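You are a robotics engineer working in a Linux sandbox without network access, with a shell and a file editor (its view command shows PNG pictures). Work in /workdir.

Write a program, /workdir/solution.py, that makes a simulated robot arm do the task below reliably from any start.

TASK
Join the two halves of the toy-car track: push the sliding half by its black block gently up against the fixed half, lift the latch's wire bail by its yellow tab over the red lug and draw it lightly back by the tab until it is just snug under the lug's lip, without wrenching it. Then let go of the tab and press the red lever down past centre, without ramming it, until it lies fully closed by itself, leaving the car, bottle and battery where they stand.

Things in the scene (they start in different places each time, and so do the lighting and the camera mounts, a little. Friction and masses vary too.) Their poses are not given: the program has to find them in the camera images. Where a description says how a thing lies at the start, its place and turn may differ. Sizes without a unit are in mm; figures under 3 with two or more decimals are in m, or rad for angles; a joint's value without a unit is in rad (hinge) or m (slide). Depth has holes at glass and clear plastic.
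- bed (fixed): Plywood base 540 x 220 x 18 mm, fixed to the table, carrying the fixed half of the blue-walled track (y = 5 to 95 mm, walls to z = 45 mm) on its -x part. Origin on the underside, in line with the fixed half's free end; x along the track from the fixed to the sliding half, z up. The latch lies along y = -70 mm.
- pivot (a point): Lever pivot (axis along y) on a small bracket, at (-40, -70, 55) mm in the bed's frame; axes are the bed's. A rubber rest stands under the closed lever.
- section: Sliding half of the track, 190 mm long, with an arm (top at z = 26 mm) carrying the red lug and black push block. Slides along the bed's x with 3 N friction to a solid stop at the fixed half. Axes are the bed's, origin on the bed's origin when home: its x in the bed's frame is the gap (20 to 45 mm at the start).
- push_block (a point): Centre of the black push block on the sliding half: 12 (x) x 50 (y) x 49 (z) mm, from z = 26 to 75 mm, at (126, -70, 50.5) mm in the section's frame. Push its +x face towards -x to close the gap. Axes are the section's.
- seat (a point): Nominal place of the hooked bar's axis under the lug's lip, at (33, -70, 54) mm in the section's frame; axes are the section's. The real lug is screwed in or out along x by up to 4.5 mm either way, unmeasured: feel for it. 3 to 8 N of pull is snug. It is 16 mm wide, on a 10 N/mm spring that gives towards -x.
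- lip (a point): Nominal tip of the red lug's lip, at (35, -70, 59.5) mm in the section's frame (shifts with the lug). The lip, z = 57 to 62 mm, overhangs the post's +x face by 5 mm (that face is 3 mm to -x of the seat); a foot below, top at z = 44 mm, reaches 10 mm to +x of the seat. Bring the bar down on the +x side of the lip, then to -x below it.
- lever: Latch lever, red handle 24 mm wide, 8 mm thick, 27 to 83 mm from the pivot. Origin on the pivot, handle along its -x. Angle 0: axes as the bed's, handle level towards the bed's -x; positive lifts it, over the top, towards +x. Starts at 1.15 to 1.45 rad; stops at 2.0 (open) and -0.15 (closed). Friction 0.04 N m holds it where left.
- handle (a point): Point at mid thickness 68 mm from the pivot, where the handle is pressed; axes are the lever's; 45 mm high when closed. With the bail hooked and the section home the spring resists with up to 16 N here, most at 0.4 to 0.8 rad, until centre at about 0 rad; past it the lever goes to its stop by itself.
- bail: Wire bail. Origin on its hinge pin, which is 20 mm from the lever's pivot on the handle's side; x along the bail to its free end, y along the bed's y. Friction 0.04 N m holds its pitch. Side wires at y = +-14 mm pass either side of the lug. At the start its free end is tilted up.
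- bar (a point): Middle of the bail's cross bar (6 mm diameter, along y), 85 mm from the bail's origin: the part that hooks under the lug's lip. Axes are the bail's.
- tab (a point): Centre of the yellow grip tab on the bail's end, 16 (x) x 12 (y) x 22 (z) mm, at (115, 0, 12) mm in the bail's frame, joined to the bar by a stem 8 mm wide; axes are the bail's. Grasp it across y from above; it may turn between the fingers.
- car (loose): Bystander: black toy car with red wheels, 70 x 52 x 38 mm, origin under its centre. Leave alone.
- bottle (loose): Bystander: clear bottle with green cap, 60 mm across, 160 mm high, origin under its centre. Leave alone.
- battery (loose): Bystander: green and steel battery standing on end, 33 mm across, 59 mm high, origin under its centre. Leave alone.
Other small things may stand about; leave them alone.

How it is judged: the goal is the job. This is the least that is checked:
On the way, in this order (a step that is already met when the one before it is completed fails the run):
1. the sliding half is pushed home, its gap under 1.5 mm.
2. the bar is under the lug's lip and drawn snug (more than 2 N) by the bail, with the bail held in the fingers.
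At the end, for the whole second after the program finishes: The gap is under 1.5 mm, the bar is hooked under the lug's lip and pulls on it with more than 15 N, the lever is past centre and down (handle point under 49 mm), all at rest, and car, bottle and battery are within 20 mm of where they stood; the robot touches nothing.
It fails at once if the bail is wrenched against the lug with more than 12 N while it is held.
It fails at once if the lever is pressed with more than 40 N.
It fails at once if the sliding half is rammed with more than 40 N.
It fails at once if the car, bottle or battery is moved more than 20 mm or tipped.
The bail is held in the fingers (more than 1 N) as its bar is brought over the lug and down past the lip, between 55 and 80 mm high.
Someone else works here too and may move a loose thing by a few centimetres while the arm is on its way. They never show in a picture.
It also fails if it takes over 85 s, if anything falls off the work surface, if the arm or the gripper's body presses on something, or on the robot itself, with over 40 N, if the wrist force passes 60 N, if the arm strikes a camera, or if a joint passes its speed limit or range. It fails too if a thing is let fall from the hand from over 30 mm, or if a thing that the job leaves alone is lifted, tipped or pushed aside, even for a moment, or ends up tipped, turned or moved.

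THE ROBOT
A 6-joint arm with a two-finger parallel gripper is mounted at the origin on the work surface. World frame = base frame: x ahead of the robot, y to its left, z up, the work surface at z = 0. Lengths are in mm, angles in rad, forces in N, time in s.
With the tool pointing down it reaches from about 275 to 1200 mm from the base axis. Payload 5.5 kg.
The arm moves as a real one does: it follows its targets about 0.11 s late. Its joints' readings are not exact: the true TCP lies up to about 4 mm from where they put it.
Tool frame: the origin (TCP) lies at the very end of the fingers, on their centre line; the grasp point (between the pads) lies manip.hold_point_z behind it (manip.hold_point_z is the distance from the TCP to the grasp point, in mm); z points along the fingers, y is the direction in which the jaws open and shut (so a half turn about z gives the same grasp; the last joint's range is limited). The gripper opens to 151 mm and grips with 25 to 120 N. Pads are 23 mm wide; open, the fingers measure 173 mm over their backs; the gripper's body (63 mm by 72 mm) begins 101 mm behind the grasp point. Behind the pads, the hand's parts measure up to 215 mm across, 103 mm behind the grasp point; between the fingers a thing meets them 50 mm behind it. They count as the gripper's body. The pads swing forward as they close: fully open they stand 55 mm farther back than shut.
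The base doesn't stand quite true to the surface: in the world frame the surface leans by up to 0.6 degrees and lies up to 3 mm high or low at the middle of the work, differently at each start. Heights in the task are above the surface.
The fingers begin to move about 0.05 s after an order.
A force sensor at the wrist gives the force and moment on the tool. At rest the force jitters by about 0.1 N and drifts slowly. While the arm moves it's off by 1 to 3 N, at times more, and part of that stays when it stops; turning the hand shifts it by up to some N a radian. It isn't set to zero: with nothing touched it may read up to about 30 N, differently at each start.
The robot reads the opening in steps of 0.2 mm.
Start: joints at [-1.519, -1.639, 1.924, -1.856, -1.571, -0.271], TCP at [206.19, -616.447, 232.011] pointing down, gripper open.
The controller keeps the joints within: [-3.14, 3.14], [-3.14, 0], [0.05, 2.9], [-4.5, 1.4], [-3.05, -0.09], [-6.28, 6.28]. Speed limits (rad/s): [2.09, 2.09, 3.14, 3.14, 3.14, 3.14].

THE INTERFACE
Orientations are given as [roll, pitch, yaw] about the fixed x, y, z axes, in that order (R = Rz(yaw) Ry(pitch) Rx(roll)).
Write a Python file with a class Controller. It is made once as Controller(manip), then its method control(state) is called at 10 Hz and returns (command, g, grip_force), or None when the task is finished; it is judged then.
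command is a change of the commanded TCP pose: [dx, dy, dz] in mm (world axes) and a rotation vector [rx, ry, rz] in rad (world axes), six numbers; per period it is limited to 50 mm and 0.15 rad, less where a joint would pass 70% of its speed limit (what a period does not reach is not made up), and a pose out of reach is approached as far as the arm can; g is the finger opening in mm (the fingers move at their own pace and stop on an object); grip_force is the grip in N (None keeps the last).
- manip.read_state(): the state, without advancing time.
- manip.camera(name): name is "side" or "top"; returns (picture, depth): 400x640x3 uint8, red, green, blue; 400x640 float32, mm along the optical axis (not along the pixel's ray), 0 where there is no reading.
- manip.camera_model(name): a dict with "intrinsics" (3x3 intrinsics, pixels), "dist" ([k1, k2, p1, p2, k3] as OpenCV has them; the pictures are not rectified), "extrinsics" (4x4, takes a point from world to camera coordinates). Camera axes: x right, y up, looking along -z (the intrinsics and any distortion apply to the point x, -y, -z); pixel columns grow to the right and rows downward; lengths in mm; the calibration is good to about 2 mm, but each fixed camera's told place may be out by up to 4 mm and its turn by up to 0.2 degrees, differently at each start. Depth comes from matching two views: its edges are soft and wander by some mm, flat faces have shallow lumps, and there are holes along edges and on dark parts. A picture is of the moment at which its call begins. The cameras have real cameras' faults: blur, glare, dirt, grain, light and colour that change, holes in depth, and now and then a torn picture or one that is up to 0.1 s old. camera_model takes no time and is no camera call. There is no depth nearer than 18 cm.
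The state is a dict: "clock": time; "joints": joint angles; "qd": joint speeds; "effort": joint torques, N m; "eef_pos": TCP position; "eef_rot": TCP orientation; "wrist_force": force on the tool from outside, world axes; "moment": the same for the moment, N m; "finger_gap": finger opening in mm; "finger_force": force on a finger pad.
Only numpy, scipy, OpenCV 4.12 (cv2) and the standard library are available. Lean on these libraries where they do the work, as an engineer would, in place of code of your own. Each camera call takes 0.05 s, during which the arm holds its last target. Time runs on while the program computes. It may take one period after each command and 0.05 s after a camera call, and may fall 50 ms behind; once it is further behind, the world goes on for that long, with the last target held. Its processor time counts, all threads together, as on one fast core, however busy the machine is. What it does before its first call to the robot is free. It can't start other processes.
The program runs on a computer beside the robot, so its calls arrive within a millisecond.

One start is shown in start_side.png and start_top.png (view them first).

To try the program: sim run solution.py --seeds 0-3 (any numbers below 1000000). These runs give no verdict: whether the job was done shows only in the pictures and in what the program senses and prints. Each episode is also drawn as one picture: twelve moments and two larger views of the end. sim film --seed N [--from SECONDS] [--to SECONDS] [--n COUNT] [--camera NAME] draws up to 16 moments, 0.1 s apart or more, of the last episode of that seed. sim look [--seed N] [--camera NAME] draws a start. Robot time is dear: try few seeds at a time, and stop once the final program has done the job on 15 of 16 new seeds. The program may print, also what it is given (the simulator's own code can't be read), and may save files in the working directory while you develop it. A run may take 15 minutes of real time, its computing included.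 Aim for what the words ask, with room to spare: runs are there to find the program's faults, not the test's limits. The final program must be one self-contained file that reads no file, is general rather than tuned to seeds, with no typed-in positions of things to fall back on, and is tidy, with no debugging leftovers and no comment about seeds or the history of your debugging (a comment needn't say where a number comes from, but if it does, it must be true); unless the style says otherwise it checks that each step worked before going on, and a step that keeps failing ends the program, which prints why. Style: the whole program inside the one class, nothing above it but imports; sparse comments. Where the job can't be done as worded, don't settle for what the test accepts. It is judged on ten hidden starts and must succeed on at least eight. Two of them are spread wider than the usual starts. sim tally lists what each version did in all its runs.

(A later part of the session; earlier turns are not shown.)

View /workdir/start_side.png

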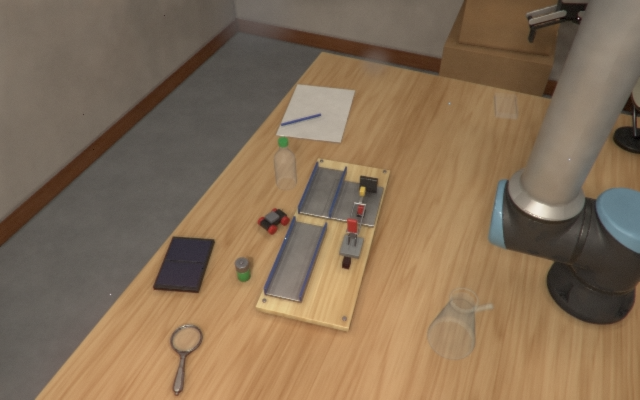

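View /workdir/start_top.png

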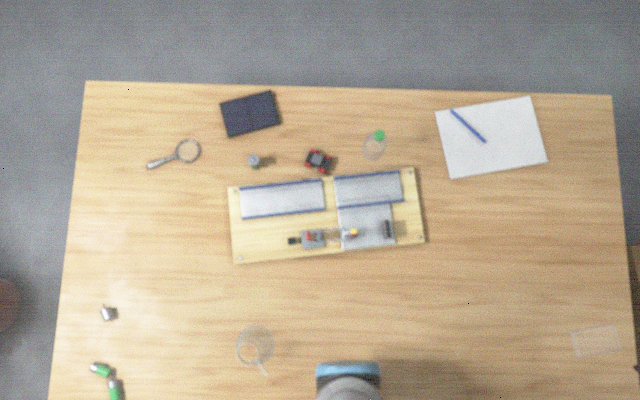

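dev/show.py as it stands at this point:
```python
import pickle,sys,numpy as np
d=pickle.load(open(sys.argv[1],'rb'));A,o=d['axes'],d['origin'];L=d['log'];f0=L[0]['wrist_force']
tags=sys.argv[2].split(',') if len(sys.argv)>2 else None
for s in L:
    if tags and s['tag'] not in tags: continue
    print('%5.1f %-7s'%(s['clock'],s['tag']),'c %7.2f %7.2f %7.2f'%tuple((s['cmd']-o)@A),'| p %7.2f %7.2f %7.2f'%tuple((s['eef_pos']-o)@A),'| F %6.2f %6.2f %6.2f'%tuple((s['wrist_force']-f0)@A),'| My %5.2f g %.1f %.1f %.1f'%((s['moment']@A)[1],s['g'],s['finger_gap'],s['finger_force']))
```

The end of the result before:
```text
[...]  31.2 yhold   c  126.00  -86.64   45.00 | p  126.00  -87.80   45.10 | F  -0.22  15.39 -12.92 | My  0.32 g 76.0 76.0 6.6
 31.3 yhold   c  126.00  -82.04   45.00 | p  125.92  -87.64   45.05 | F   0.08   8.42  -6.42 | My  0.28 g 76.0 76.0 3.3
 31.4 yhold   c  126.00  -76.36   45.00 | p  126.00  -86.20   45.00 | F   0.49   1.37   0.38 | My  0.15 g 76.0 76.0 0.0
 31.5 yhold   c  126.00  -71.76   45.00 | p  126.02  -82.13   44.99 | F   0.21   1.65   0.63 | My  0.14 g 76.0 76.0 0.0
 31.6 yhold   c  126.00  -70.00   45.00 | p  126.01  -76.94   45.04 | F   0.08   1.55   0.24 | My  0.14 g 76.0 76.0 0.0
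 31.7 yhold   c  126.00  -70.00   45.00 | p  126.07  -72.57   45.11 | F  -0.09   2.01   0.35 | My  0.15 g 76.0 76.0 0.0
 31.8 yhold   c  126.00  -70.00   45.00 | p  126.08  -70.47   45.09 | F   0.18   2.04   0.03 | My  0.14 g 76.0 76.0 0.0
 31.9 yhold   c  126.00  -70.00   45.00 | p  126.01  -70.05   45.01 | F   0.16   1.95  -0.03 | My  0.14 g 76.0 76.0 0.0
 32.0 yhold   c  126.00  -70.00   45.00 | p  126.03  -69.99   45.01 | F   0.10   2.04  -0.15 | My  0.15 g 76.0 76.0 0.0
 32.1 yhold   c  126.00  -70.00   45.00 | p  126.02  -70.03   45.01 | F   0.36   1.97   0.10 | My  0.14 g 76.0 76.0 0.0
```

```bash
cd /workdir; cat > dev/motion2.py <<'E'

    def __init__(self, manip):
        self.manip = manip
        self.verbose = False
        self.opening = 151.0
        self.steps = self.job()
        self.log = []
        self.tag = ''

    def control(self, state):
        self.state = state
        c = next(self.steps, None)
        self.log.append(dict(state, tag=self.tag, cmd=self.p.copy(), cmdR=self.R.copy(), g=self.opening))
        if c is None:
            import pickle
            pickle.dump(dict(log=self.log, axes=self.axes, origin=self.origin), open('/workdir/data/exp.pkl', 'wb'))
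        return c

    def send(self, p, R):
        command = np.r_[p - self.p, Rotation.from_matrix(R @ self.R.T).as_rotvec()]
        self.p, self.R = p, R
        yield command, self.opening, 25.0

    def wait(self, n):
        for _ in range(n):
            yield from self.send(self.p, self.R)

    def hand(self, tilt):
        return self.axes @ self.pitch(tilt) @ np.diag([1, -1, -1])

    def ease(self, n):
        return (1 - np.cos(np.linspace(0, np.pi, n + 1)[1:])) / 2

    def move(self, point, tilt=0.0, speed=150.0):
        p0, R0 = self.p, self.R
        shift = self.origin + self.axes @ point - p0
        turn = Rotation.from_matrix(self.hand(tilt) @ R0.T).as_rotvec()
        n = int(10 * max(np.linalg.norm(shift) / speed, np.linalg.norm(turn) / 0.6)) + 4
        for s in self.ease(n):
            yield from self.send(p0 + s * shift, Rotation.from_rotvec(s * turn).as_matrix() @ R0)

    def force(self):
        return self.state["wrist_force"] @ self.axes

    def here(self):
        return (self.state["eef_pos"] - self.origin) @ self.axes

    def tare(self):
        yield from self.wait(3)
        f = []
        for _ in range(3):
            yield from self.wait(1)
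            f.append(self.force())
        self.zero = np.mean(f, 0)

    def feel(self, d, dist, speed, thr):
        for _ in range(int(dist / speed * 10)):
            if (self.zero - self.force()) @ d > thr:
                return True
            yield from self.send(self.p + self.axes @ d * speed / 10, self.R)

    def centre(self, width, step):
        while self.opening > width - 1:
            side = (self.force() - self.zero)[1]
            if abs(side) > 2:
                shift = np.sign(side) * max(self.state["finger_gap"] - width, 0) / 2
                print('shift', shift)
                self.origin = self.origin + self.axes[:, 1] * shift
                yield from self.send(self.p + self.axes[:, 1] * shift, self.R)
                return
            self.opening -= step
            yield from self.wait(1)

    def solve(self, x, z):
        dx, dz = x - self.PIVOT[0], z - self.PIVOT[2]
        d = np.hypot(dx, dz)
        lever = np.pi - np.arctan2(dz, dx) - np.arccos((d * d + 20 ** 2 - 85 ** 2) / (40 * d))
        return lever, np.arcsin((z - self.hinge(lever)[2]) / 85)

    def carry(self, x, z):
        self.bar = np.array([x, z])
        lever, bail = self.solve(x, z)
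        self.origin = self.origin + self.axes[:, 1] * 0.012 * (self.force() - self.zero)[1]
        yield from self.send(self.origin + self.axes @ self.on_bail([115, 0, -1], lever, bail), self.hand(-bail))

    def glide(self, x, z, n):
        b = self.bar
        for s in self.ease(n):
            yield from self.carry(*(b + s * (np.array([x, z]) - b)))

    def probe(self, d, dist, speed, thr):
        f = []
        for _ in range(int(dist / speed * 10)):
            f.append(-self.force()[[0, 2]] @ d)
            if len(f) > 9 and f[-1] - np.mean(f[-8:-5]) > thr:
                print('hit', self.tag, self.bar)
                return True
            yield from self.carry(*(self.bar + np.array(d) * speed / 10))

    def job(self):
        self.p = np.array(self.state["eef_pos"])
        self.R = Rotation.from_euler("xyz", self.state["eef_rot"]).as_matrix()
        frames = dict(top=[], side=[])
        for _ in range(5):
            for n in frames:
                frames[n].append(self.manip.camera(n))
        V = [self.make_view(self.manip.camera_model(n), frames[n]) for n in frames]
        p = self.find_bed(V[0])
        P, l = self.refine(V, [p, p], self.guess_latch(V, [p, p]), [2.5, 1.8, 1.4, 1.2, 1.2])
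        print(P, l)
        self.axes, self.origin = self.bed_frame((V[0]['plane'] + V[1]['plane']) / 2, *P.mean(0))
        gap, lever, bail, lug = l
        yield from self.wait(1)
        self.opening = 0.0
        self.tag = 'travel'
        yield from self.move(np.array([126 + gap, -70, 220]), speed=220)
        yield from self.move(np.array([126 + gap, -70, 87]))
        yield from self.tare()
        self.tag = 'z'
        yield from self.feel(-self.Z, 24, 4, 2)
        dz = self.here()[2] - 75
        self.origin = self.origin + self.axes[:, 2] * dz
        self.tag = 'over'
        yield from self.move(np.array([126 + gap, -70, 83]))
        yield from self.move(np.array([156 + gap, -70, 83]))
        yield from self.move(np.array([156 + gap, -70, 52]))
        yield from self.tare()
        self.tag = 'push'
        yield from self.feel(-self.X, 25, 10, 1.5)
        x0 = self.here()[0]
        yield from self.feel(-self.X, gap - 7, 15, 9)
        yield from self.feel(-self.X, 12, 4, 9)
        dx = self.here()[0] + 0.3 - 143.5
        print('dz', dz, 'dx', dx, 'gap', x0 - self.here()[0])
        self.origin = self.origin + self.axes[:, 0] * dx
        self.tag = 'back'
        yield from self.move(np.array([150, -70, 52]))
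        yield from self.move(np.array([150, -70, 85]))
        self.opening = 76.0
        yield from self.move(np.array([126, -70, 85]))
        yield from self.move(np.array([126, -70, 48]))
        yield from self.tare()
        self.tag = 'y'
        yield from self.centre(50, 0.8)
        self.opening = 66
        yield from self.wait(3)
        self.tag = 'totab'
        over = self.on_bail([115, 0, 45], lever, bail)
        yield from self.move(np.array([126, -70, over[2]]))
        self.opening = 30
        yield from self.move(over, -bail)
        yield from self.move(self.on_bail([115, 0, -1], lever, bail), -bail, 60)
        self.opening = 17
        yield from self.tare()
        self.tag = 'grip'
        yield from self.centre(12, 0.4)
        yield from self.wait(2)
        self.opening = 0
        self.bar = self.on_bail(self.BAR, lever, bail)[[0, 2]]
        print('bar', self.bar)
        yield from self.glide(*self.bar, 8)
        self.tag = 'swing'
        yield from self.glide(47, 70, 22)
        yield from self.glide(45, 50.5, 16)
        yield from self.glide(45, 50.5, 5)
        self.tag = 'draw'
        yield from self.probe([-1, 0], 19, 2, 2.5)
        self.tag = 'hold'
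        yield from self.glide(*self.bar, 10)
        self.tag = 'off'
        x = self.bar[0]
        yield from self.glide(x + 2, 50.5, 6)
        yield from self.glide(*self.bar, 5)
        self.tag = 'down'
        yield from self.probe([0, -1], 8, 1, 2)
        yield from self.glide(*self.bar, 4)
        yield from self.glide(x + 2, 50.5, 6)
        self.tag = 'up'
        yield from self.probe([0, 1], 8, 1, 2)
        yield from self.glide(*self.bar, 4)
        self.tag = 'snug'
        yield from self.glide(x + 2, self.bar[1] - 1.5, 6)
        yield from self.glide(x, self.bar[1], 15)
        yield from self.glide(*self.bar, 8)
        lever, bail = self.solve(*self.bar)
        print('lever', lever)
        self.tag = 'rel'
        self.opening = 30
        yield from self.wait(5)
        yield from self.move(self.on_bail([115, 0, 45], lever, bail), -bail, 80)
        self.opening = 0
        self.tag = 'tolever'

        def tip(a, r=68):
            return self.PIVOT + self.pitch(a) @ [-r, 0, 4] + [11.5, 0, 0]
        a = lever + 0.3
        yield from self.move(np.array([50, -70, tip(a)[2]]))
        yield from self.move(tip(a))
        yield from self.tare()
        self.tag = 'press'
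        while a > -0.2:
            a -= 0.025 if a > 0.1 else 0.01
            f = self.force() - self.zero
            if np.linalg.norm(f) > 28 or (a < 0 and f[2] > 6):
                break
            yield from self.send(self.origin + self.axes @ tip(a, 76), self.hand(0))
        print('end', a)
        yield from self.wait(4)
        self.tag = 'leave'
        yield from self.move(self.here() + [0, 0, 120])
E
cat dev/vision.py dev/motion2.py > dev/e2.py; sim run dev/e2.py --seeds 0; python3 dev/show.py data/exp.pkl grip,swing,draw,hold,off > /tmp/o;  python3 dev/show.py data/exp.pkl down,up,snug,rel,press > /tmp/o2; cat /tmp/o
```

```bash
cat /tmp/o2
```

```text
seed 0: ran (65.84 s, 0.94 s of it while the program computed)
  peaks (forces smoothed over 0.04 s; joint_speed as a share of its limit): {'wrist_N': 19.02, 'joint_speed': 0.33}
  printed:
    score 4.445533110058641 -1.8849555921538759 [617.49606705  27.8160977 ] 6.7022684709510125
    score 3.606565106576567 -1.8849555921538759 [620.63347802  30.85716477] 5179.122978386023
    [[621.1837661   32.14791518  -1.88118302]
     [615.95199322  26.94777658  -1.88067362]] [34.31728466  1.27253417  0.37994409 -2.29691987]
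    dz 4.860601544523178 dx 3.2768715331956457 gap 33.17458549675794
    shift -2.6045000000000016
    bar [ 33.06106601 105.64079848]
    hit draw [29.4 50.5]
    hit down [31.4 46.9]
    hit up [31.4 54.4]
    lever 0.794857001061585
    end -0.13514299893841533
seed 0 drawn, picture: /workdir/pics/film_6_0.png
1 run
 24.4 grip    c   61.29  -69.77  115.84 | p   61.27  -69.78  115.84 | F   0.45   1.91  -1.13 | My  1.41 g 16.6 17.0 0.0
 24.5 grip    c   61.29  -69.77  115.84 | p   61.32  -69.73  115.87 | F   0.45   1.99  -1.21 | My  1.41 g 16.2 16.7 0.0
 24.6 grip    c   61.29  -69.77  115.84 | p   61.32  -69.76  115.87 | F   0.53   1.96  -1.29 | My  1.41 g 15.8 16.3 0.0
 24.7 grip    c   61.29  -69.77  115.84 | p   61.32  -69.75  115.85 | F   0.70   1.93  -1.09 | My  1.42 g 15.4 15.8 0.0
 24.8 grip    c   61.29  -69.77  115.84 | p   61.30  -69.73  115.85 | F   0.30   2.11  -0.90 | My  1.40 g 15.0 15.3 0.0
 24.9 grip    c   61.29  -69.77  115.84 | p   61.30  -69.75  115.85 | F   0.49   2.06  -1.31 | My  1.42 g 14.6 15.1 0.0
 25.0 grip    c   61.29  -69.77  115.84 | p   61.30  -69.74  115.86 | F   0.65   1.98  -1.03 | My  1.41 g 14.2 14.6 0.0
 25.1 grip    c   61.29  -69.77  115.84 | p   61.31  -69.73  115.86 | F   0.70   1.98  -1.10 | My  1.41 g 13.8 14.1 0.0
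 25.2 grip    c   61.29  -69.77  115.84 | p   61.31  -69.75  115.86 | F   0.56   1.92  -0.97 | My  1.41 g 13.4 13.9 0.0
 25.3 grip    c   61.29  -69.77  115.84 | p   61.31  -69.74  115.87 | F   0.41   1.87  -1.15 | My  1.42 g 13.0 13.4 0.0
 25.4 grip    c   61.29  -69.77  115.84 | p   61.31  -69.73  115.87 | F   0.48   1.86  -1.14 | My  1.41 g 12.6 12.9 0.0
 25.5 grip    c   61.29  -69.77  115.84 | p   61.32  -69.72  115.87 | F   0.52   2.45  -1.30 | My  1.44 g 12.2 12.7 0.2
 25.6 grip    c   61.29  -69.77  115.84 | p   61.30  -69.66  115.89 | F   0.35   3.01  -1.82 | My  1.51 g 11.8 12.2 0.6
 25.7 grip    c   61.29  -69.77  115.84 | p   61.24  -69.58  115.95 | F   0.22   3.74  -1.52 | My  1.53 g 11.4 12.0 2.3
 25.8 grip    c   61.29  -69.77  115.84 | p   61.28  -69.57  115.96 | F   0.35   3.29  -1.20 | My  1.51 g 11.0 11.7 7.1
 25.9 grip    c   61.29  -69.77  115.84 | p   61.31  -69.55  115.97 | F   0.41   3.43  -1.18 | My  1.49 g 11.0 11.5 11.9
 26.0 grip    c   61.29  -69.77  115.84 | p   61.28  -69.56  115.97 | F   0.45   3.38  -0.87 | My  1.48 g 11.0 11.5 11.9
 26.1 grip    c   61.29  -69.75  115.84 | p   61.27  -69.56  115.97 | F   0.34   3.37  -1.10 | My  1.48 g 0.0 11.5 11.9
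 26.2 grip    c   61.29  -69.74  115.84 | p   61.27  -69.57  115.95 | F   0.64   3.12  -0.84 | My  1.42 g 0.0 10.5 27.4
 26.3 grip    c   61.29  -69.72  115.84 | p   61.30  -69.53  115.99 | F   0.67   3.22  -0.90 | My  1.40 g 0.0 10.5 27.4
 26.4 grip    c   61.29  -69.71  115.84 | p   61.29  -69.52  116.00 | F   0.45   3.15  -0.65 | My  1.40 g 0.0 10.5 27.4
 26.5 grip    c   61.29  -69.69  115.84 | p   61.29  -69.50  115.97 | F   0.38   3.04  -0.47 | My  1.38 g 0.0 10.5 27.4
 26.6 grip    c   61.29  -69.68  115.84 | p   61.30  -69.53  115.95 | F   0.59   3.07  -0.67 | My  1.38 g 0.0 10.5 27.4
 26.7 grip    c   61.29  -69.67  115.84 | p   61.32  -69.52  115.96 | F   0.53   2.83  -0.66 | My  1.38 g 0.0 10.5 27.4
 26.8 grip    c   61.29  -69.66  115.84 | p   61.33  -69.51  115.98 | F   0.63   2.78  -0.44 | My  1.36 g 0.0 10.5 27.4
 26.9 swing   c   61.39  -69.65  115.59 | p   61.27  -69.51  115.98 | F   0.44   2.62  -0.64 | My  1.36 g 0.0 10.5 27.4
 27.0 swing   c   61.67  -69.64  114.86 | p   61.31  -69.52  115.91 | F   0.39   2.73  -0.44 | My  1.49 g 0.0 10.5 27.4
 27.1 swing   c   62.12  -69.63  113.65 | p   61.39  -69.49  115.62 | F   0.47   2.84  -0.81 | My  1.44 g 0.0 10.5 27.4
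 27.2 swing   c   62.74  -69.63  111.99 | p   61.66  -69.47  114.91 | F   0.02   2.58  -0.57 | My  1.41 g 0.0 10.5 27.4
 27.3 swing   c   63.51  -69.62  109.92 | p   62.10  -69.54  113.70 | F  -0.23   2.63  -0.58 | My  1.43 g 0.0 10.5 27.5
 27.4 swing   c   64.40  -69.61  107.47 | p   62.65  -69.51  112.12 | F  -0.07   2.45  -0.53 | My  1.48 g 0.0 10.5 27.5
 27.5 swing   c   65.39  -69.60  104.69 | p   63.44  -69.52  110.05 | F  -0.26   2.84  -0.71 | My  1.43 g 0.0 10.5 27.4
 27.6 swing   c   66.46  -69.60  101.64 | p   64.31  -69.54  107.62 | F  -0.17   2.11  -0.41 | My  1.36 g 0.0 10.5 27.4
 27.7 swing   c   67.57  -69.60   98.38 | p   65.31  -69.51  104.91 | F   0.07   2.24  -0.47 | My  1.27 g 0.0 10.5 27.4
 27.8 swing   c   68.70  -69.60   94.97 | p   66.35  -69.55  101.87 | F  -0.14   1.91  -0.21 | My  1.19 g 0.0 10.5 27.4
 27.9 swing   c   69.82  -69.60   91.50 | p   67.47  -69.58   98.61 | F   0.59   2.10  -0.40 | My  1.07 g 0.0 10.5 27.4
 28.0 swing   c   70.91  -69.59   88.02 | p   68.62  -69.63   95.18 | F  -0.09   2.51   0.29 | My  0.97 g 0.0 10.5 27.4
 28.1 swing   c   71.96  -69.58   84.62 | p   69.76  -69.62   91.73 | F  -0.75   2.35  -1.02 | My  0.85 g 0.0 10.5 27.4
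 28.2 swing   c   72.93  -69.59   81.36 | p   70.80  -69.63   88.27 | F  -0.21   1.63  -1.00 | My  0.89 g 0.0 10.5 27.4
 28.3 swing   c   73.81  -69.59   78.32 | p   71.81  -69.68   84.83 | F  -1.95   1.74  -0.74 | My  1.22 g 0.0 10.5 27.3
 28.4 swing   c   74.61  -69.59   75.56 | p   72.65  -69.70   81.56 | F  -2.74   1.71  -1.52 | My  1.77 g 0.0 10.5 27.2
 28.5 swing   c   75.29  -69.59   73.12 | p   73.43  -69.73   78.47 | F  -3.54   2.38  -1.71 | My  1.89 g 0.0 10.5 27.2
 28.6 swing   c   75.86  -69.59   71.07 | p   74.22  -69.75   75.70 | F  -3.82   2.07  -1.53 | My  1.78 g 0.0 10.5 27.2
 28.7 swing   c   76.31  -69.60   69.43 | p   74.92  -69.75   73.25 | F  -3.82   1.40  -0.99 | My  1.69 g 0.0 10.5 27.2
 28.8 swing   c   76.63  -69.60   68.24 | p   75.49  -69.79   71.16 | F  -3.54   1.75  -1.54 | My  1.60 g 0.0 10.5 27.2
 28.9 swing   c   76.83  -69.60   67.52 | p   76.00  -69.79   69.49 | F  -3.97   2.09  -0.74 | My  1.51 g 0.0 10.5 27.2
 29.0 swing   c   76.89  -69.60   67.28 | p   76.31  -69.78   68.30 | F  -3.76   1.87  -1.19 | My  1.45 g 0.0 10.5 27.2
 29.1 swing   c   76.87  -69.59   67.02 | p   76.48  -69.80   67.54 | F  -3.43   2.20  -0.92 | My  1.41 g 0.0 10.5 27.2
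 29.2 swing   c   76.79  -69.60   66.27 | p   76.58  -69.80   67.17 | F  -3.40   1.73  -1.06 | My  1.39 g 0.0 10.5 27.2
 29.3 swing   c   76.67  -69.60   65.05 | p   76.58  -69.80   66.82 | F  -3.10   1.48  -0.42 | My  1.03 g 0.0 10.5 27.2
 29.4 swing   c   76.49  -69.61   63.41 | p   76.57  -69.75   66.14 | F  -1.34   1.24  -0.33 | My  0.41 g 0.0 10.5 27.3
 29.5 swing   c   76.27  -69.63   61.42 | p   76.62  -69.73   64.98 | F  -0.19   0.58  -0.12 | My -0.21 g 0.0 10.5 27.3
 29.6 swing   c   76.01  -69.64   59.14 | p   76.47  -69.74   63.40 | F   0.11   1.13  -0.55 | My -0.27 g 0.0 10.5 27.4
 29.7 swing   c   75.71  -69.65   56.67 | p   76.26  -69.78   61.41 | F  -0.20   1.35   0.13 | My -0.33 g 0.0 10.5 27.4
 29.8 swing   c   75.38  -69.66   54.10 | p   76.01  -69.76   59.18 | F   0.39   1.20   0.11 | My -0.41 g 0.0 10.5 27.3
 29.9 swing   c   75.04  -69.66   51.54 | p   75.71  -69.82   56.74 | F  -0.02   1.23  -0.10 | My -0.48 g 0.0 10.5 27.3
 30.0 swing   c   74.70  -69.67   49.08 | p   75.43  -69.80   54.19 | F   0.84   1.24   0.20 | My -0.58 g 0.0 10.5 27.3
 30.1 swing   c   74.37  -69.68   46.81 | p   75.09  -69.84   51.63 | F   0.48   0.98   0.85 | My -0.66 g 0.0 10.5 27.3
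 30.2 swing   c   74.07  -69.69   44.83 | p   74.74  -69.85   49.18 | F   0.55   1.40  -0.15 | My -0.74 g 0.0 10.5 27.3
 30.3 swing   c   73.82  -69.70   43.20 | p   74.46  -69.88   46.90 | F   0.36   1.26  -0.06 | My -0.82 g 0.0 10.5 27.4
 30.4 swing   c   73.63  -69.71   42.00 | p   74.12  -69.88   44.92 | F   0.78   1.32   0.27 | My -0.89 g 0.0 10.5 27.3
 30.5 swing   c   73.52  -69.72   41.25 | p   73.90  -69.90   43.29 | F   0.70   0.96   0.49 | My -0.96 g 0.0 10.5 27.3
 30.6 swing   c   73.48  -69.73   41.00 | p   73.71  -69.87   42.08 | F   0.69   0.82   0.12 | My -1.02 g 0.0 10.5 27.3
 30.7 swing   c   73.48  -69.75   41.00 | p   73.59  -69.91   41.28 | F   0.37   0.67   0.40 | My -1.04 g 0.0 10.5 27.3
 30.8 swing   c   73.48  -69.76   41.00 | p   73.54  -69.88   40.98 | F   0.43   1.21   0.45 | My -1.05 g 0.0 10.5 27.3
 30.9 swing   c   73.48  -69.77   41.00 | p   73.55  -69.91   40.87 | F   0.88   1.03   0.61 | My -1.08 g 0.0 10.5 27.3
 31.0 swing   c   73.48  -69.78   41.00 | p   73.51  -69.90   40.91 | F   0.78   1.20   0.42 | My -1.13 g 0.0 10.5 27.3
 31.1 swing   c   73.48  -69.79   41.00 | p   73.49  -69.91   40.91 | F   0.63   1.22   0.41 | My -1.15 g 0.0 10.5 27.3
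 31.2 draw    c   73.27  -69.80   40.99 | p   73.54  -69.86   40.95 | F   0.61   1.29   0.23 | My -1.15 g 0.0 10.5 27.3
 31.3 draw    c   73.07  -69.81   40.98 | p   73.51  -69.90   40.92 | F   1.36   1.13   0.53 | My -1.35 g 0.0 10.5 27.3
 31.4 draw    c   72.86  -69.81   40.97 | p   73.39  -69.92   40.90 | F   2.62   1.21   0.35 | My -1.86 g 0.0 10.5 27.3
 31.5 draw    c   72.66  -69.83   40.96 | p   73.35  -69.92   40.87 | F   4.00   1.00   0.24 | My -2.39 g 0.0 10.5 27.4
 31.6 draw    c   72.46  -69.84   40.95 | p   73.25  -69.90   40.89 | F   4.59   0.84  -0.13 | My -2.59 g 0.0 10.5 27.4
 31.7 draw    c   72.26  -69.85   40.94 | p   73.01  -69.92   40.85 | F   4.41   1.00  -0.02 | My -2.58 g 0.0 10.5 27.4
 31.8 draw    c   72.05  -69.86   40.94 | p   72.83  -69.92   40.85 | F   4.50   0.98  -0.10 | My -2.57 g 0.0 10.5 27.4
 31.9 draw    c   71.85  -69.87   40.93 | p   72.61  -69.97   40.84 | F   4.41   1.22  -0.21 | My -2.57 g 0.0 10.5 27.4
 32.0 draw    c   71.65  -69.88   40.92 | p   72.42  -69.94   40.84 | F   4.27   1.40  -0.28 | My -2.57 g 0.0 10.5 27.4
 32.1 draw    c   71.45  -69.89   40.92 | p   72.22  -69.92   40.85 | F   4.60   1.27   0.05 | My -2.58 g 0.0 10.5 27.4
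 32.2 draw    c   71.24  -69.89   40.91 | p   72.05  -69.93   40.83 | F   4.43   1.31  -0.25 | My -2.57 g 0.0 10.5 27.4
 32.3 draw    c   71.04  -69.90   40.91 | p   71.83  -69.94   40.81 | F   4.55   1.43  -0.21 | My -2.56 g 0.0 10.5 27.4
 32.4 draw    c   70.84  -69.91   40.90 | p   71.61  -69.98   40.81 | F   4.50   1.31  -0.09 | My -2.56 g 0.0 10.5 27.4
 32.5 draw    c   70.64  -69.92   40.90 | p   71.40  -69.94   40.83 | F   4.43   1.25  -0.06 | My -2.55 g 0.0 10.5 27.4
 32.6 draw    c   70.44  -69.92   40.90 | p   71.20  -69.95   40.85 | F   4.79   1.46   0.16 | My -2.56 g 0.0 10.5 27.4
 32.7 draw    c   70.24  -69.93   40.90 | p   71.01  -69.97   40.82 | F   4.26   1.45  -0.07 | My -2.55 g 0.0 10.5 27.4
 32.8 draw    c   70.04  -69.94   40.90 | p   70.81  -69.95   40.84 | F   4.50   1.45  -0.15 | My -2.54 g 0.0 10.5 27.4
 32.9 draw    c   69.84  -69.94   40.90 | p   70.62  -69.94   40.84 | F   4.60   1.21  -0.17 | My -2.55 g 0.0 10.5 27.4
 33.0 draw    c   69.64  -69.95   40.90 | p   70.39  -69.93   40.84 | F   4.62   1.45  -0.10 | My -2.54 g 0.0 10.5 27.4
 33.1 draw    c   69.44  -69.96   40.90 | p   70.18  -69.95   40.83 | F   4.43   1.55  -0.13 | My -2.54 g 0.0 10.5 27.4
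 33.2 draw    c   69.24  -69.96   40.90 | p   69.99  -69.98   40.82 | F   4.36   1.77  -0.09 | My -2.53 g 0.0 10.5 27.4
 33.3 draw    c   69.04  -69.96   40.90 | p   69.80  -69.98   40.82 | F   4.50   1.72   0.08 | My -2.53 g 0.0 10.5 27.4
 33.4 draw    c   68.84  -69.96   40.90 | p   69.61  -69.98   40.82 | F   4.33   1.67   0.12 | My -2.52 g 0.0 10.5 27.4
 33.5 draw    c   68.64  -69.97   40.91 | p   69.42  -69.97   40.85 | F   4.47   1.39  -0.13 | My -2.51 g 0.0 10.5 27.4
 33.6 draw    c   68.44  -69.97   40.91 | p   69.23  -69.94   40.86 | F   4.35   1.75  -0.18 | My -2.51 g 0.0 10.5 27.4
 33.7 draw    c   68.25  -69.98   40.92 | p   69.01  -69.97   40.86 | F   4.62   1.56  -0.48 | My -2.51 g 0.0 10.5 27.4
 33.8 draw    c   68.05  -69.98   40.92 | p   68.82  -69.98   40.87 | F   4.53   1.89  -0.14 | My -2.51 g 0.0 10.5 27.4
 33.9 draw    c   67.85  -69.98   40.93 | p   68.63  -69.97   40.87 | F   4.51   1.57  -0.09 | My -2.51 g 0.0 10.5 27.4
 34.0 draw    c   67.65  -69.99   40.94 | p   68.42  -69.96   40.90 | F   4.57   1.88   0.09 | My -2.51 g 0.0 10.5 27.4
 34.1 draw    c   67.46  -69.99   40.95 | p   68.23  -69.97   40.88 | F   4.74   1.81   0.03 | My -2.50 g 0.0 10.5 27.4
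 34.2 draw    c   67.26  -69.99   40.96 | p   68.02  -69.97   40.89 | F   4.47   1.81   0.01 | My -2.49 g 0.0 10.5 27.4
 34.3 draw    c   67.06  -69.99   40.97 | p   67.83  -69.97   40.91 | F   4.30   2.01   0.02 | My -2.49 g 0.0 10.5 27.4
 34.4 draw    c   66.87  -69.99   40.98 | p   67.65  -69.95   40.92 | F   4.64   1.90  -0.10 | My -2.49 g 0.0 10.5 27.4
 34.5 draw    c   66.67  -69.99   40.99 | p   67.46  -69.96   40.93 | F   4.25   1.60   0.33 | My -2.48 g 0.0 10.5 27.4
 34.6 draw    c   66.47  -70.00   41.00 | p   67.26  -69.96   40.95 | F   4.60   1.82   0.05 | My -2.48 g 0.0 10.5 27.4
 34.7 draw    c   66.28  -70.00   41.02 | p   67.05  -69.96   40.96 | F   4.28   1.71   0.43 | My -2.47 g 0.0 10.5 27.4
 34.8 draw    c   66.08  -70.00   41.03 | p   66.82  -69.96   40.99 | F   4.44   1.70   0.00 | My -2.48 g 0.0 10.5 27.4
 34.9 draw    c   65.89  -70.00   41.05 | p   66.66  -69.99   40.97 | F   4.51   1.87  -0.22 | My -2.47 g 0.0 10.5 27.4
 35.0 draw    c   65.69  -70.00   41.06 | p   66.47  -69.96   41.02 | F   4.25   1.80   0.04 | My -2.47 g 0.0 10.5 27.4
 35.1 draw    c   65.50  -70.00   41.08 | p   66.25  -69.95   41.04 | F   4.38   1.97  -0.16 | My -2.46 g 0.0 10.5 27.4
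 35.2 draw    c   65.31  -70.01   41.10 | p   66.10  -69.96   41.04 | F   4.66   1.84   0.15 | My -2.46 g 0.0 10.5 27.4
 35.3 draw    c   65.11  -70.01   41.12 | p   65.88  -69.97   41.05 | F   4.55   1.79   0.21 | My -2.46 g 0.0 10.5 27.4
 35.4 draw    c   64.92  -70.01   41.14 | p   65.68  -69.96   41.08 | F   4.77   1.74  -0.12 | My -2.45 g 0.0 10.5 27.4
 35.5 draw    c   64.73  -70.01   41.16 | p   65.49  -69.97   41.11 | F   4.72   1.84   0.00 | My -2.45 g 0.0 10.5 27.4
 35.6 draw    c   64.53  -70.01   41.18 | p   65.29  -69.99   41.11 | F   4.59   2.11   0.03 | My -2.45 g 0.0 10.5 27.4
 35.7 draw    c   64.34  -70.01   41.20 | p   65.08  -69.99   41.12 | F   4.80   1.70  -0.29 | My -2.44 g 0.0 10.5 27.4
 35.8 draw    c   64.15  -70.02   41.23 | p   64.91  -69.98   41.14 | F   4.54   1.62   0.09 | My -2.43 g 0.0 10.5 27.4
 35.9 draw    c   63.96  -70.02   41.25 | p   64.73  -69.99   41.18 | F   4.86   1.64   0.11 | My -2.42 g 0.0 10.5 27.4
 36.0 draw    c   63.76  -70.02   41.28 | p   64.50  -70.01   41.18 | F   4.57   1.71   0.42 | My -2.42 g 0.0 10.5 27.4
 36.1 draw    c   63.57  -70.03   41.30 | p   64.30  -70.02   41.22 | F   4.49   1.74   0.14 | My -2.42 g 0.0 10.5 27.4
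 36.2 draw    c   63.38  -70.03   41.33 | p   64.12  -69.98   41.24 | F   4.67   1.85   0.29 | My -2.41 g 0.0 10.5 27.4
 36.3 draw    c   63.19  -70.03   41.36 | p   63.93  -70.01   41.25 | F   4.52   1.93   0.11 | My -2.40 g 0.0 10.5 27.4
 36.4 draw    c   63.00  -70.03   41.39 | p   63.77  -69.98   41.32 | F   4.48   1.74   0.08 | My -2.40 g 0.0 10.5 27.4
 36.5 draw    c   62.81  -70.04   41.42 | p   63.57  -69.97   41.36 | F   4.46   1.68  -0.03 | My -2.38 g 0.0 10.5 27.4
 36.6 draw    c   62.62  -70.04   41.46 | p   63.33  -69.99   41.39 | F   4.60   1.98  -0.04 | My -2.38 g 0.0 10.5 27.4
 36.7 draw    c   62.43  -70.04   41.49 | p   63.19  -69.96   41.42 | F   4.45   1.57   0.07 | My -2.37 g 0.0 10.5 27.4
 36.8 draw    c   62.24  -70.04   41.53 | p   63.00  -69.93   41.49 | F   4.68   1.86   0.24 | My -2.37 g 0.0 10.5 27.4
 36.9 draw    c   62.06  -70.04   41.57 | p   62.83  -69.97   41.48 | F   4.30   2.15   0.26 | My -2.35 g 0.0 10.5 27.4
 37.0 draw    c   61.87  -70.04   41.60 | p   62.62  -69.97   41.51 | F   4.65   2.07   0.06 | My -2.35 g 0.0 10.5 27.4
 37.1 draw    c   61.68  -70.04   41.64 | p   62.44  -69.93   41.60 | F   4.57   1.88   0.51 | My -2.34 g 0.0 10.5 27.4
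 37.2 draw    c   61.49  -70.04   41.69 | p   62.24  -69.95   41.62 | F   4.72   1.76   0.28 | My -2.34 g 0.0 10.5 27.4
 37.3 draw    c   61.31  -70.04   41.73 | p   62.03  -69.95   41.67 | F   4.57   2.03   0.45 | My -2.34 g 0.0 10.5 27.4
 37.4 draw    c   61.12  -70.04   41.77 | p   61.88  -69.96   41.69 | F   4.69   2.03   0.32 | My -2.33 g 0.0 10.5 27.4
 37.5 draw    c   60.93  -70.04   41.82 | p   61.69  -69.97   41.72 | F   4.81   2.21   0.21 | My -2.32 g 0.0 10.5 27.4
 37.6 draw    c   60.75  -70.04   41.87 | p   61.47  -69.96   41.79 | F   4.80   2.06   0.31 | My -2.31 g 0.0 10.5 27.4
 37.7 draw    c   60.56  -70.04   41.92 | p   61.30  -69.96   41.82 | F   4.84   1.76   0.62 | My -2.31 g 0.0 10.5 27.4
 37.8 draw    c   60.38  -70.04   41.97 | p   61.12  -69.94   41.88 | F   4.58   1.99   0.63 | My -2.29 g 0.0 10.5 27.4
 37.9 draw    c   60.20  -70.04   42.02 | p   60.95  -69.96   41.91 | F   4.58   1.83   0.82 | My -2.28 g 0.0 10.5 27.4
 38.0 draw    c   60.01  -70.04   42.08 | p   60.74  -69.97   41.98 | F   4.46   1.69   0.55 | My -2.27 g 0.0 10.5 27.4
 38.1 draw    c   59.83  -70.05   42.14 | p   60.58  -69.95   42.04 | F   4.66   1.74   0.36 | My -2.26 g 0.0 10.5 27.4
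 38.2 draw    c   59.65  -70.04   42.20 | p   60.40  -69.95   42.08 | F   4.92   2.19   0.69 | My -2.25 g 0.0 10.5 27.4
 38.3 draw    c   59.46  -70.04   42.26 | p   60.22  -69.95   42.14 | F   4.72   2.30   0.60 | My -2.24 g 0.0 10.5 27.4
 38.4 draw    c   59.28  -70.03   42.32 | p   60.03  -69.91   42.25 | F   4.57   2.31   0.63 | My -2.23 g 0.0 10.5 27.4
 38.5 draw    c   59.10  -70.03   42.39 | p   59.85  -69.93   42.29 | F   4.54   2.25   0.42 | My -2.21 g 0.0 10.5 27.4
 38.6 draw    c   58.92  -70.03   42.46 | p   59.64  -69.94   42.34 | F   4.38   1.87   0.36 | My -2.20 g 0.0 10.5 27.5
 38.7 draw    c   58.74  -70.04   42.53 | p   59.50  -69.90   42.43 | F   5.21   1.67   0.44 | My -2.49 g 0.0 10.5 27.5
 38.8 draw    c   58.56  -70.04   42.61 | p   59.38  -69.95   42.45 | F   6.27   1.68   0.57 | My -2.78 g 0.0 10.5 27.6
 38.9 draw    c   58.38  -70.04   42.69 | p   59.26  -69.92   42.56 | F   6.69   1.90   0.38 | My -3.08 g 0.0 10.5 27.6
 39.0 hold    c   58.38  -70.05   42.69 | p   59.16  -69.92   42.61 | F   7.71   1.46   0.76 | My -3.37 g 0.0 10.5 27.7
 39.1 hold    c   58.38  -70.05   42.69 | p   59.07  -69.92   42.68 | F   8.05   1.26   0.86 | My -3.56 g 0.0 10.5 27.7
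 39.2 hold    c   58.38  -70.06   42.69 | p   59.07  -69.92   42.69 | F   8.41   1.43   0.83 | My -3.62 g 0.0 10.5 27.6
 39.3 hold    c   58.38  -70.06   42.69 | p   59.01  -69.91   42.71 | F   8.11   1.63   0.72 | My -3.49 g 0.0 10.5 27.6
 39.4 hold    c   58.38  -70.07   42.69 | p   59.01  -69.92   42.71 | F   7.75   1.69   0.53 | My -3.39 g 0.0 10.5 27.6
 39.5 hold    c   58.38  -70.07   42.69 | p   58.99  -69.90   42.74 | F   8.03   1.56   0.68 | My -3.39 g 0.0 10.5 27.6
 39.6 hold    c   58.38  -70.08   42.69 | p   59.02  -69.89   42.71 | F   7.56   1.57   1.22 | My -3.35 g 0.0 10.5 27.7
 39.7 hold    c   58.38  -70.08   42.69 | p   59.03  -69.91   42.72 | F   7.72   1.42   1.19 | My -3.35 g 0.0 10.5 27.7
 39.8 hold    c   58.38  -70.09   42.69 | p   59.04  -69.88   42.76 | F   7.71   1.39   1.13 | My -3.35 g 0.0 10.5 27.7
 39.9 hold    c   58.38  -70.10   42.69 | p   58.97  -69.93   42.73 | F   7.64   1.48   1.01 | My -3.36 g 0.0 10.5 27.7
 40.0 off     c   58.50  -70.10   42.63 | p   59.01  -69.89   42.76 | F   7.80   1.44   1.19 | My -3.36 g 0.0 10.5 27.7
 40.1 off     c   58.83  -70.11   42.50 | p   59.08  -69.90   42.74 | F   7.90   1.67   1.28 | My -3.39 g 0.0 10.5 27.7
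 40.2 off     c   59.28  -70.11   42.32 | p   59.11  -69.87   42.74 | F   6.07   1.56   1.76 | My -2.71 g 0.0 10.5 27.8
 40.3 off     c   59.74  -70.11   42.17 | p   59.15  -69.91   42.62 | F   2.32   1.85   2.00 | My -1.26 g 0.0 10.5 27.7
 40.4 off     c   60.07  -70.11   42.06 | p   59.21  -70.01   42.44 | F  -1.46   2.35   0.88 | My -0.05 g 0.0 10.5 27.3
 40.5 off     c   60.20  -70.10   42.02 | p   59.48  -70.06   42.23 | F  -3.49   2.96   0.49 | My  0.60 g 0.0 10.5 27.2
 40.6 off     c   60.20  -70.08   42.02 | p   59.67  -70.07   42.12 | F  -5.05   3.30  -0.12 | My  1.04 g 0.0 10.5 27.1
 40.7 off     c   60.20  -70.06   42.02 | p   59.83  -70.06   42.10 | F  -4.84   3.38   0.00 | My  0.99 g 0.0 10.5 27.1
 40.8 off     c   60.20  -70.05   42.02 | p   59.86  -70.01   42.12 | F  -4.97   2.98  -0.04 | My  0.98 g 0.0 10.5 27.1
 40.9 off     c   60.20  -70.04   42.02 | p   59.86  -70.04   42.07 | F  -4.93   3.04  -0.07 | My  0.96 g 0.0 10.5 27.1
 41.0 off     c   60.20  -70.03   42.02 | p   59.86  -70.05   42.06 | F  -5.13   2.89   0.06 | My  0.94 g 0.0 10.5 27.1
```

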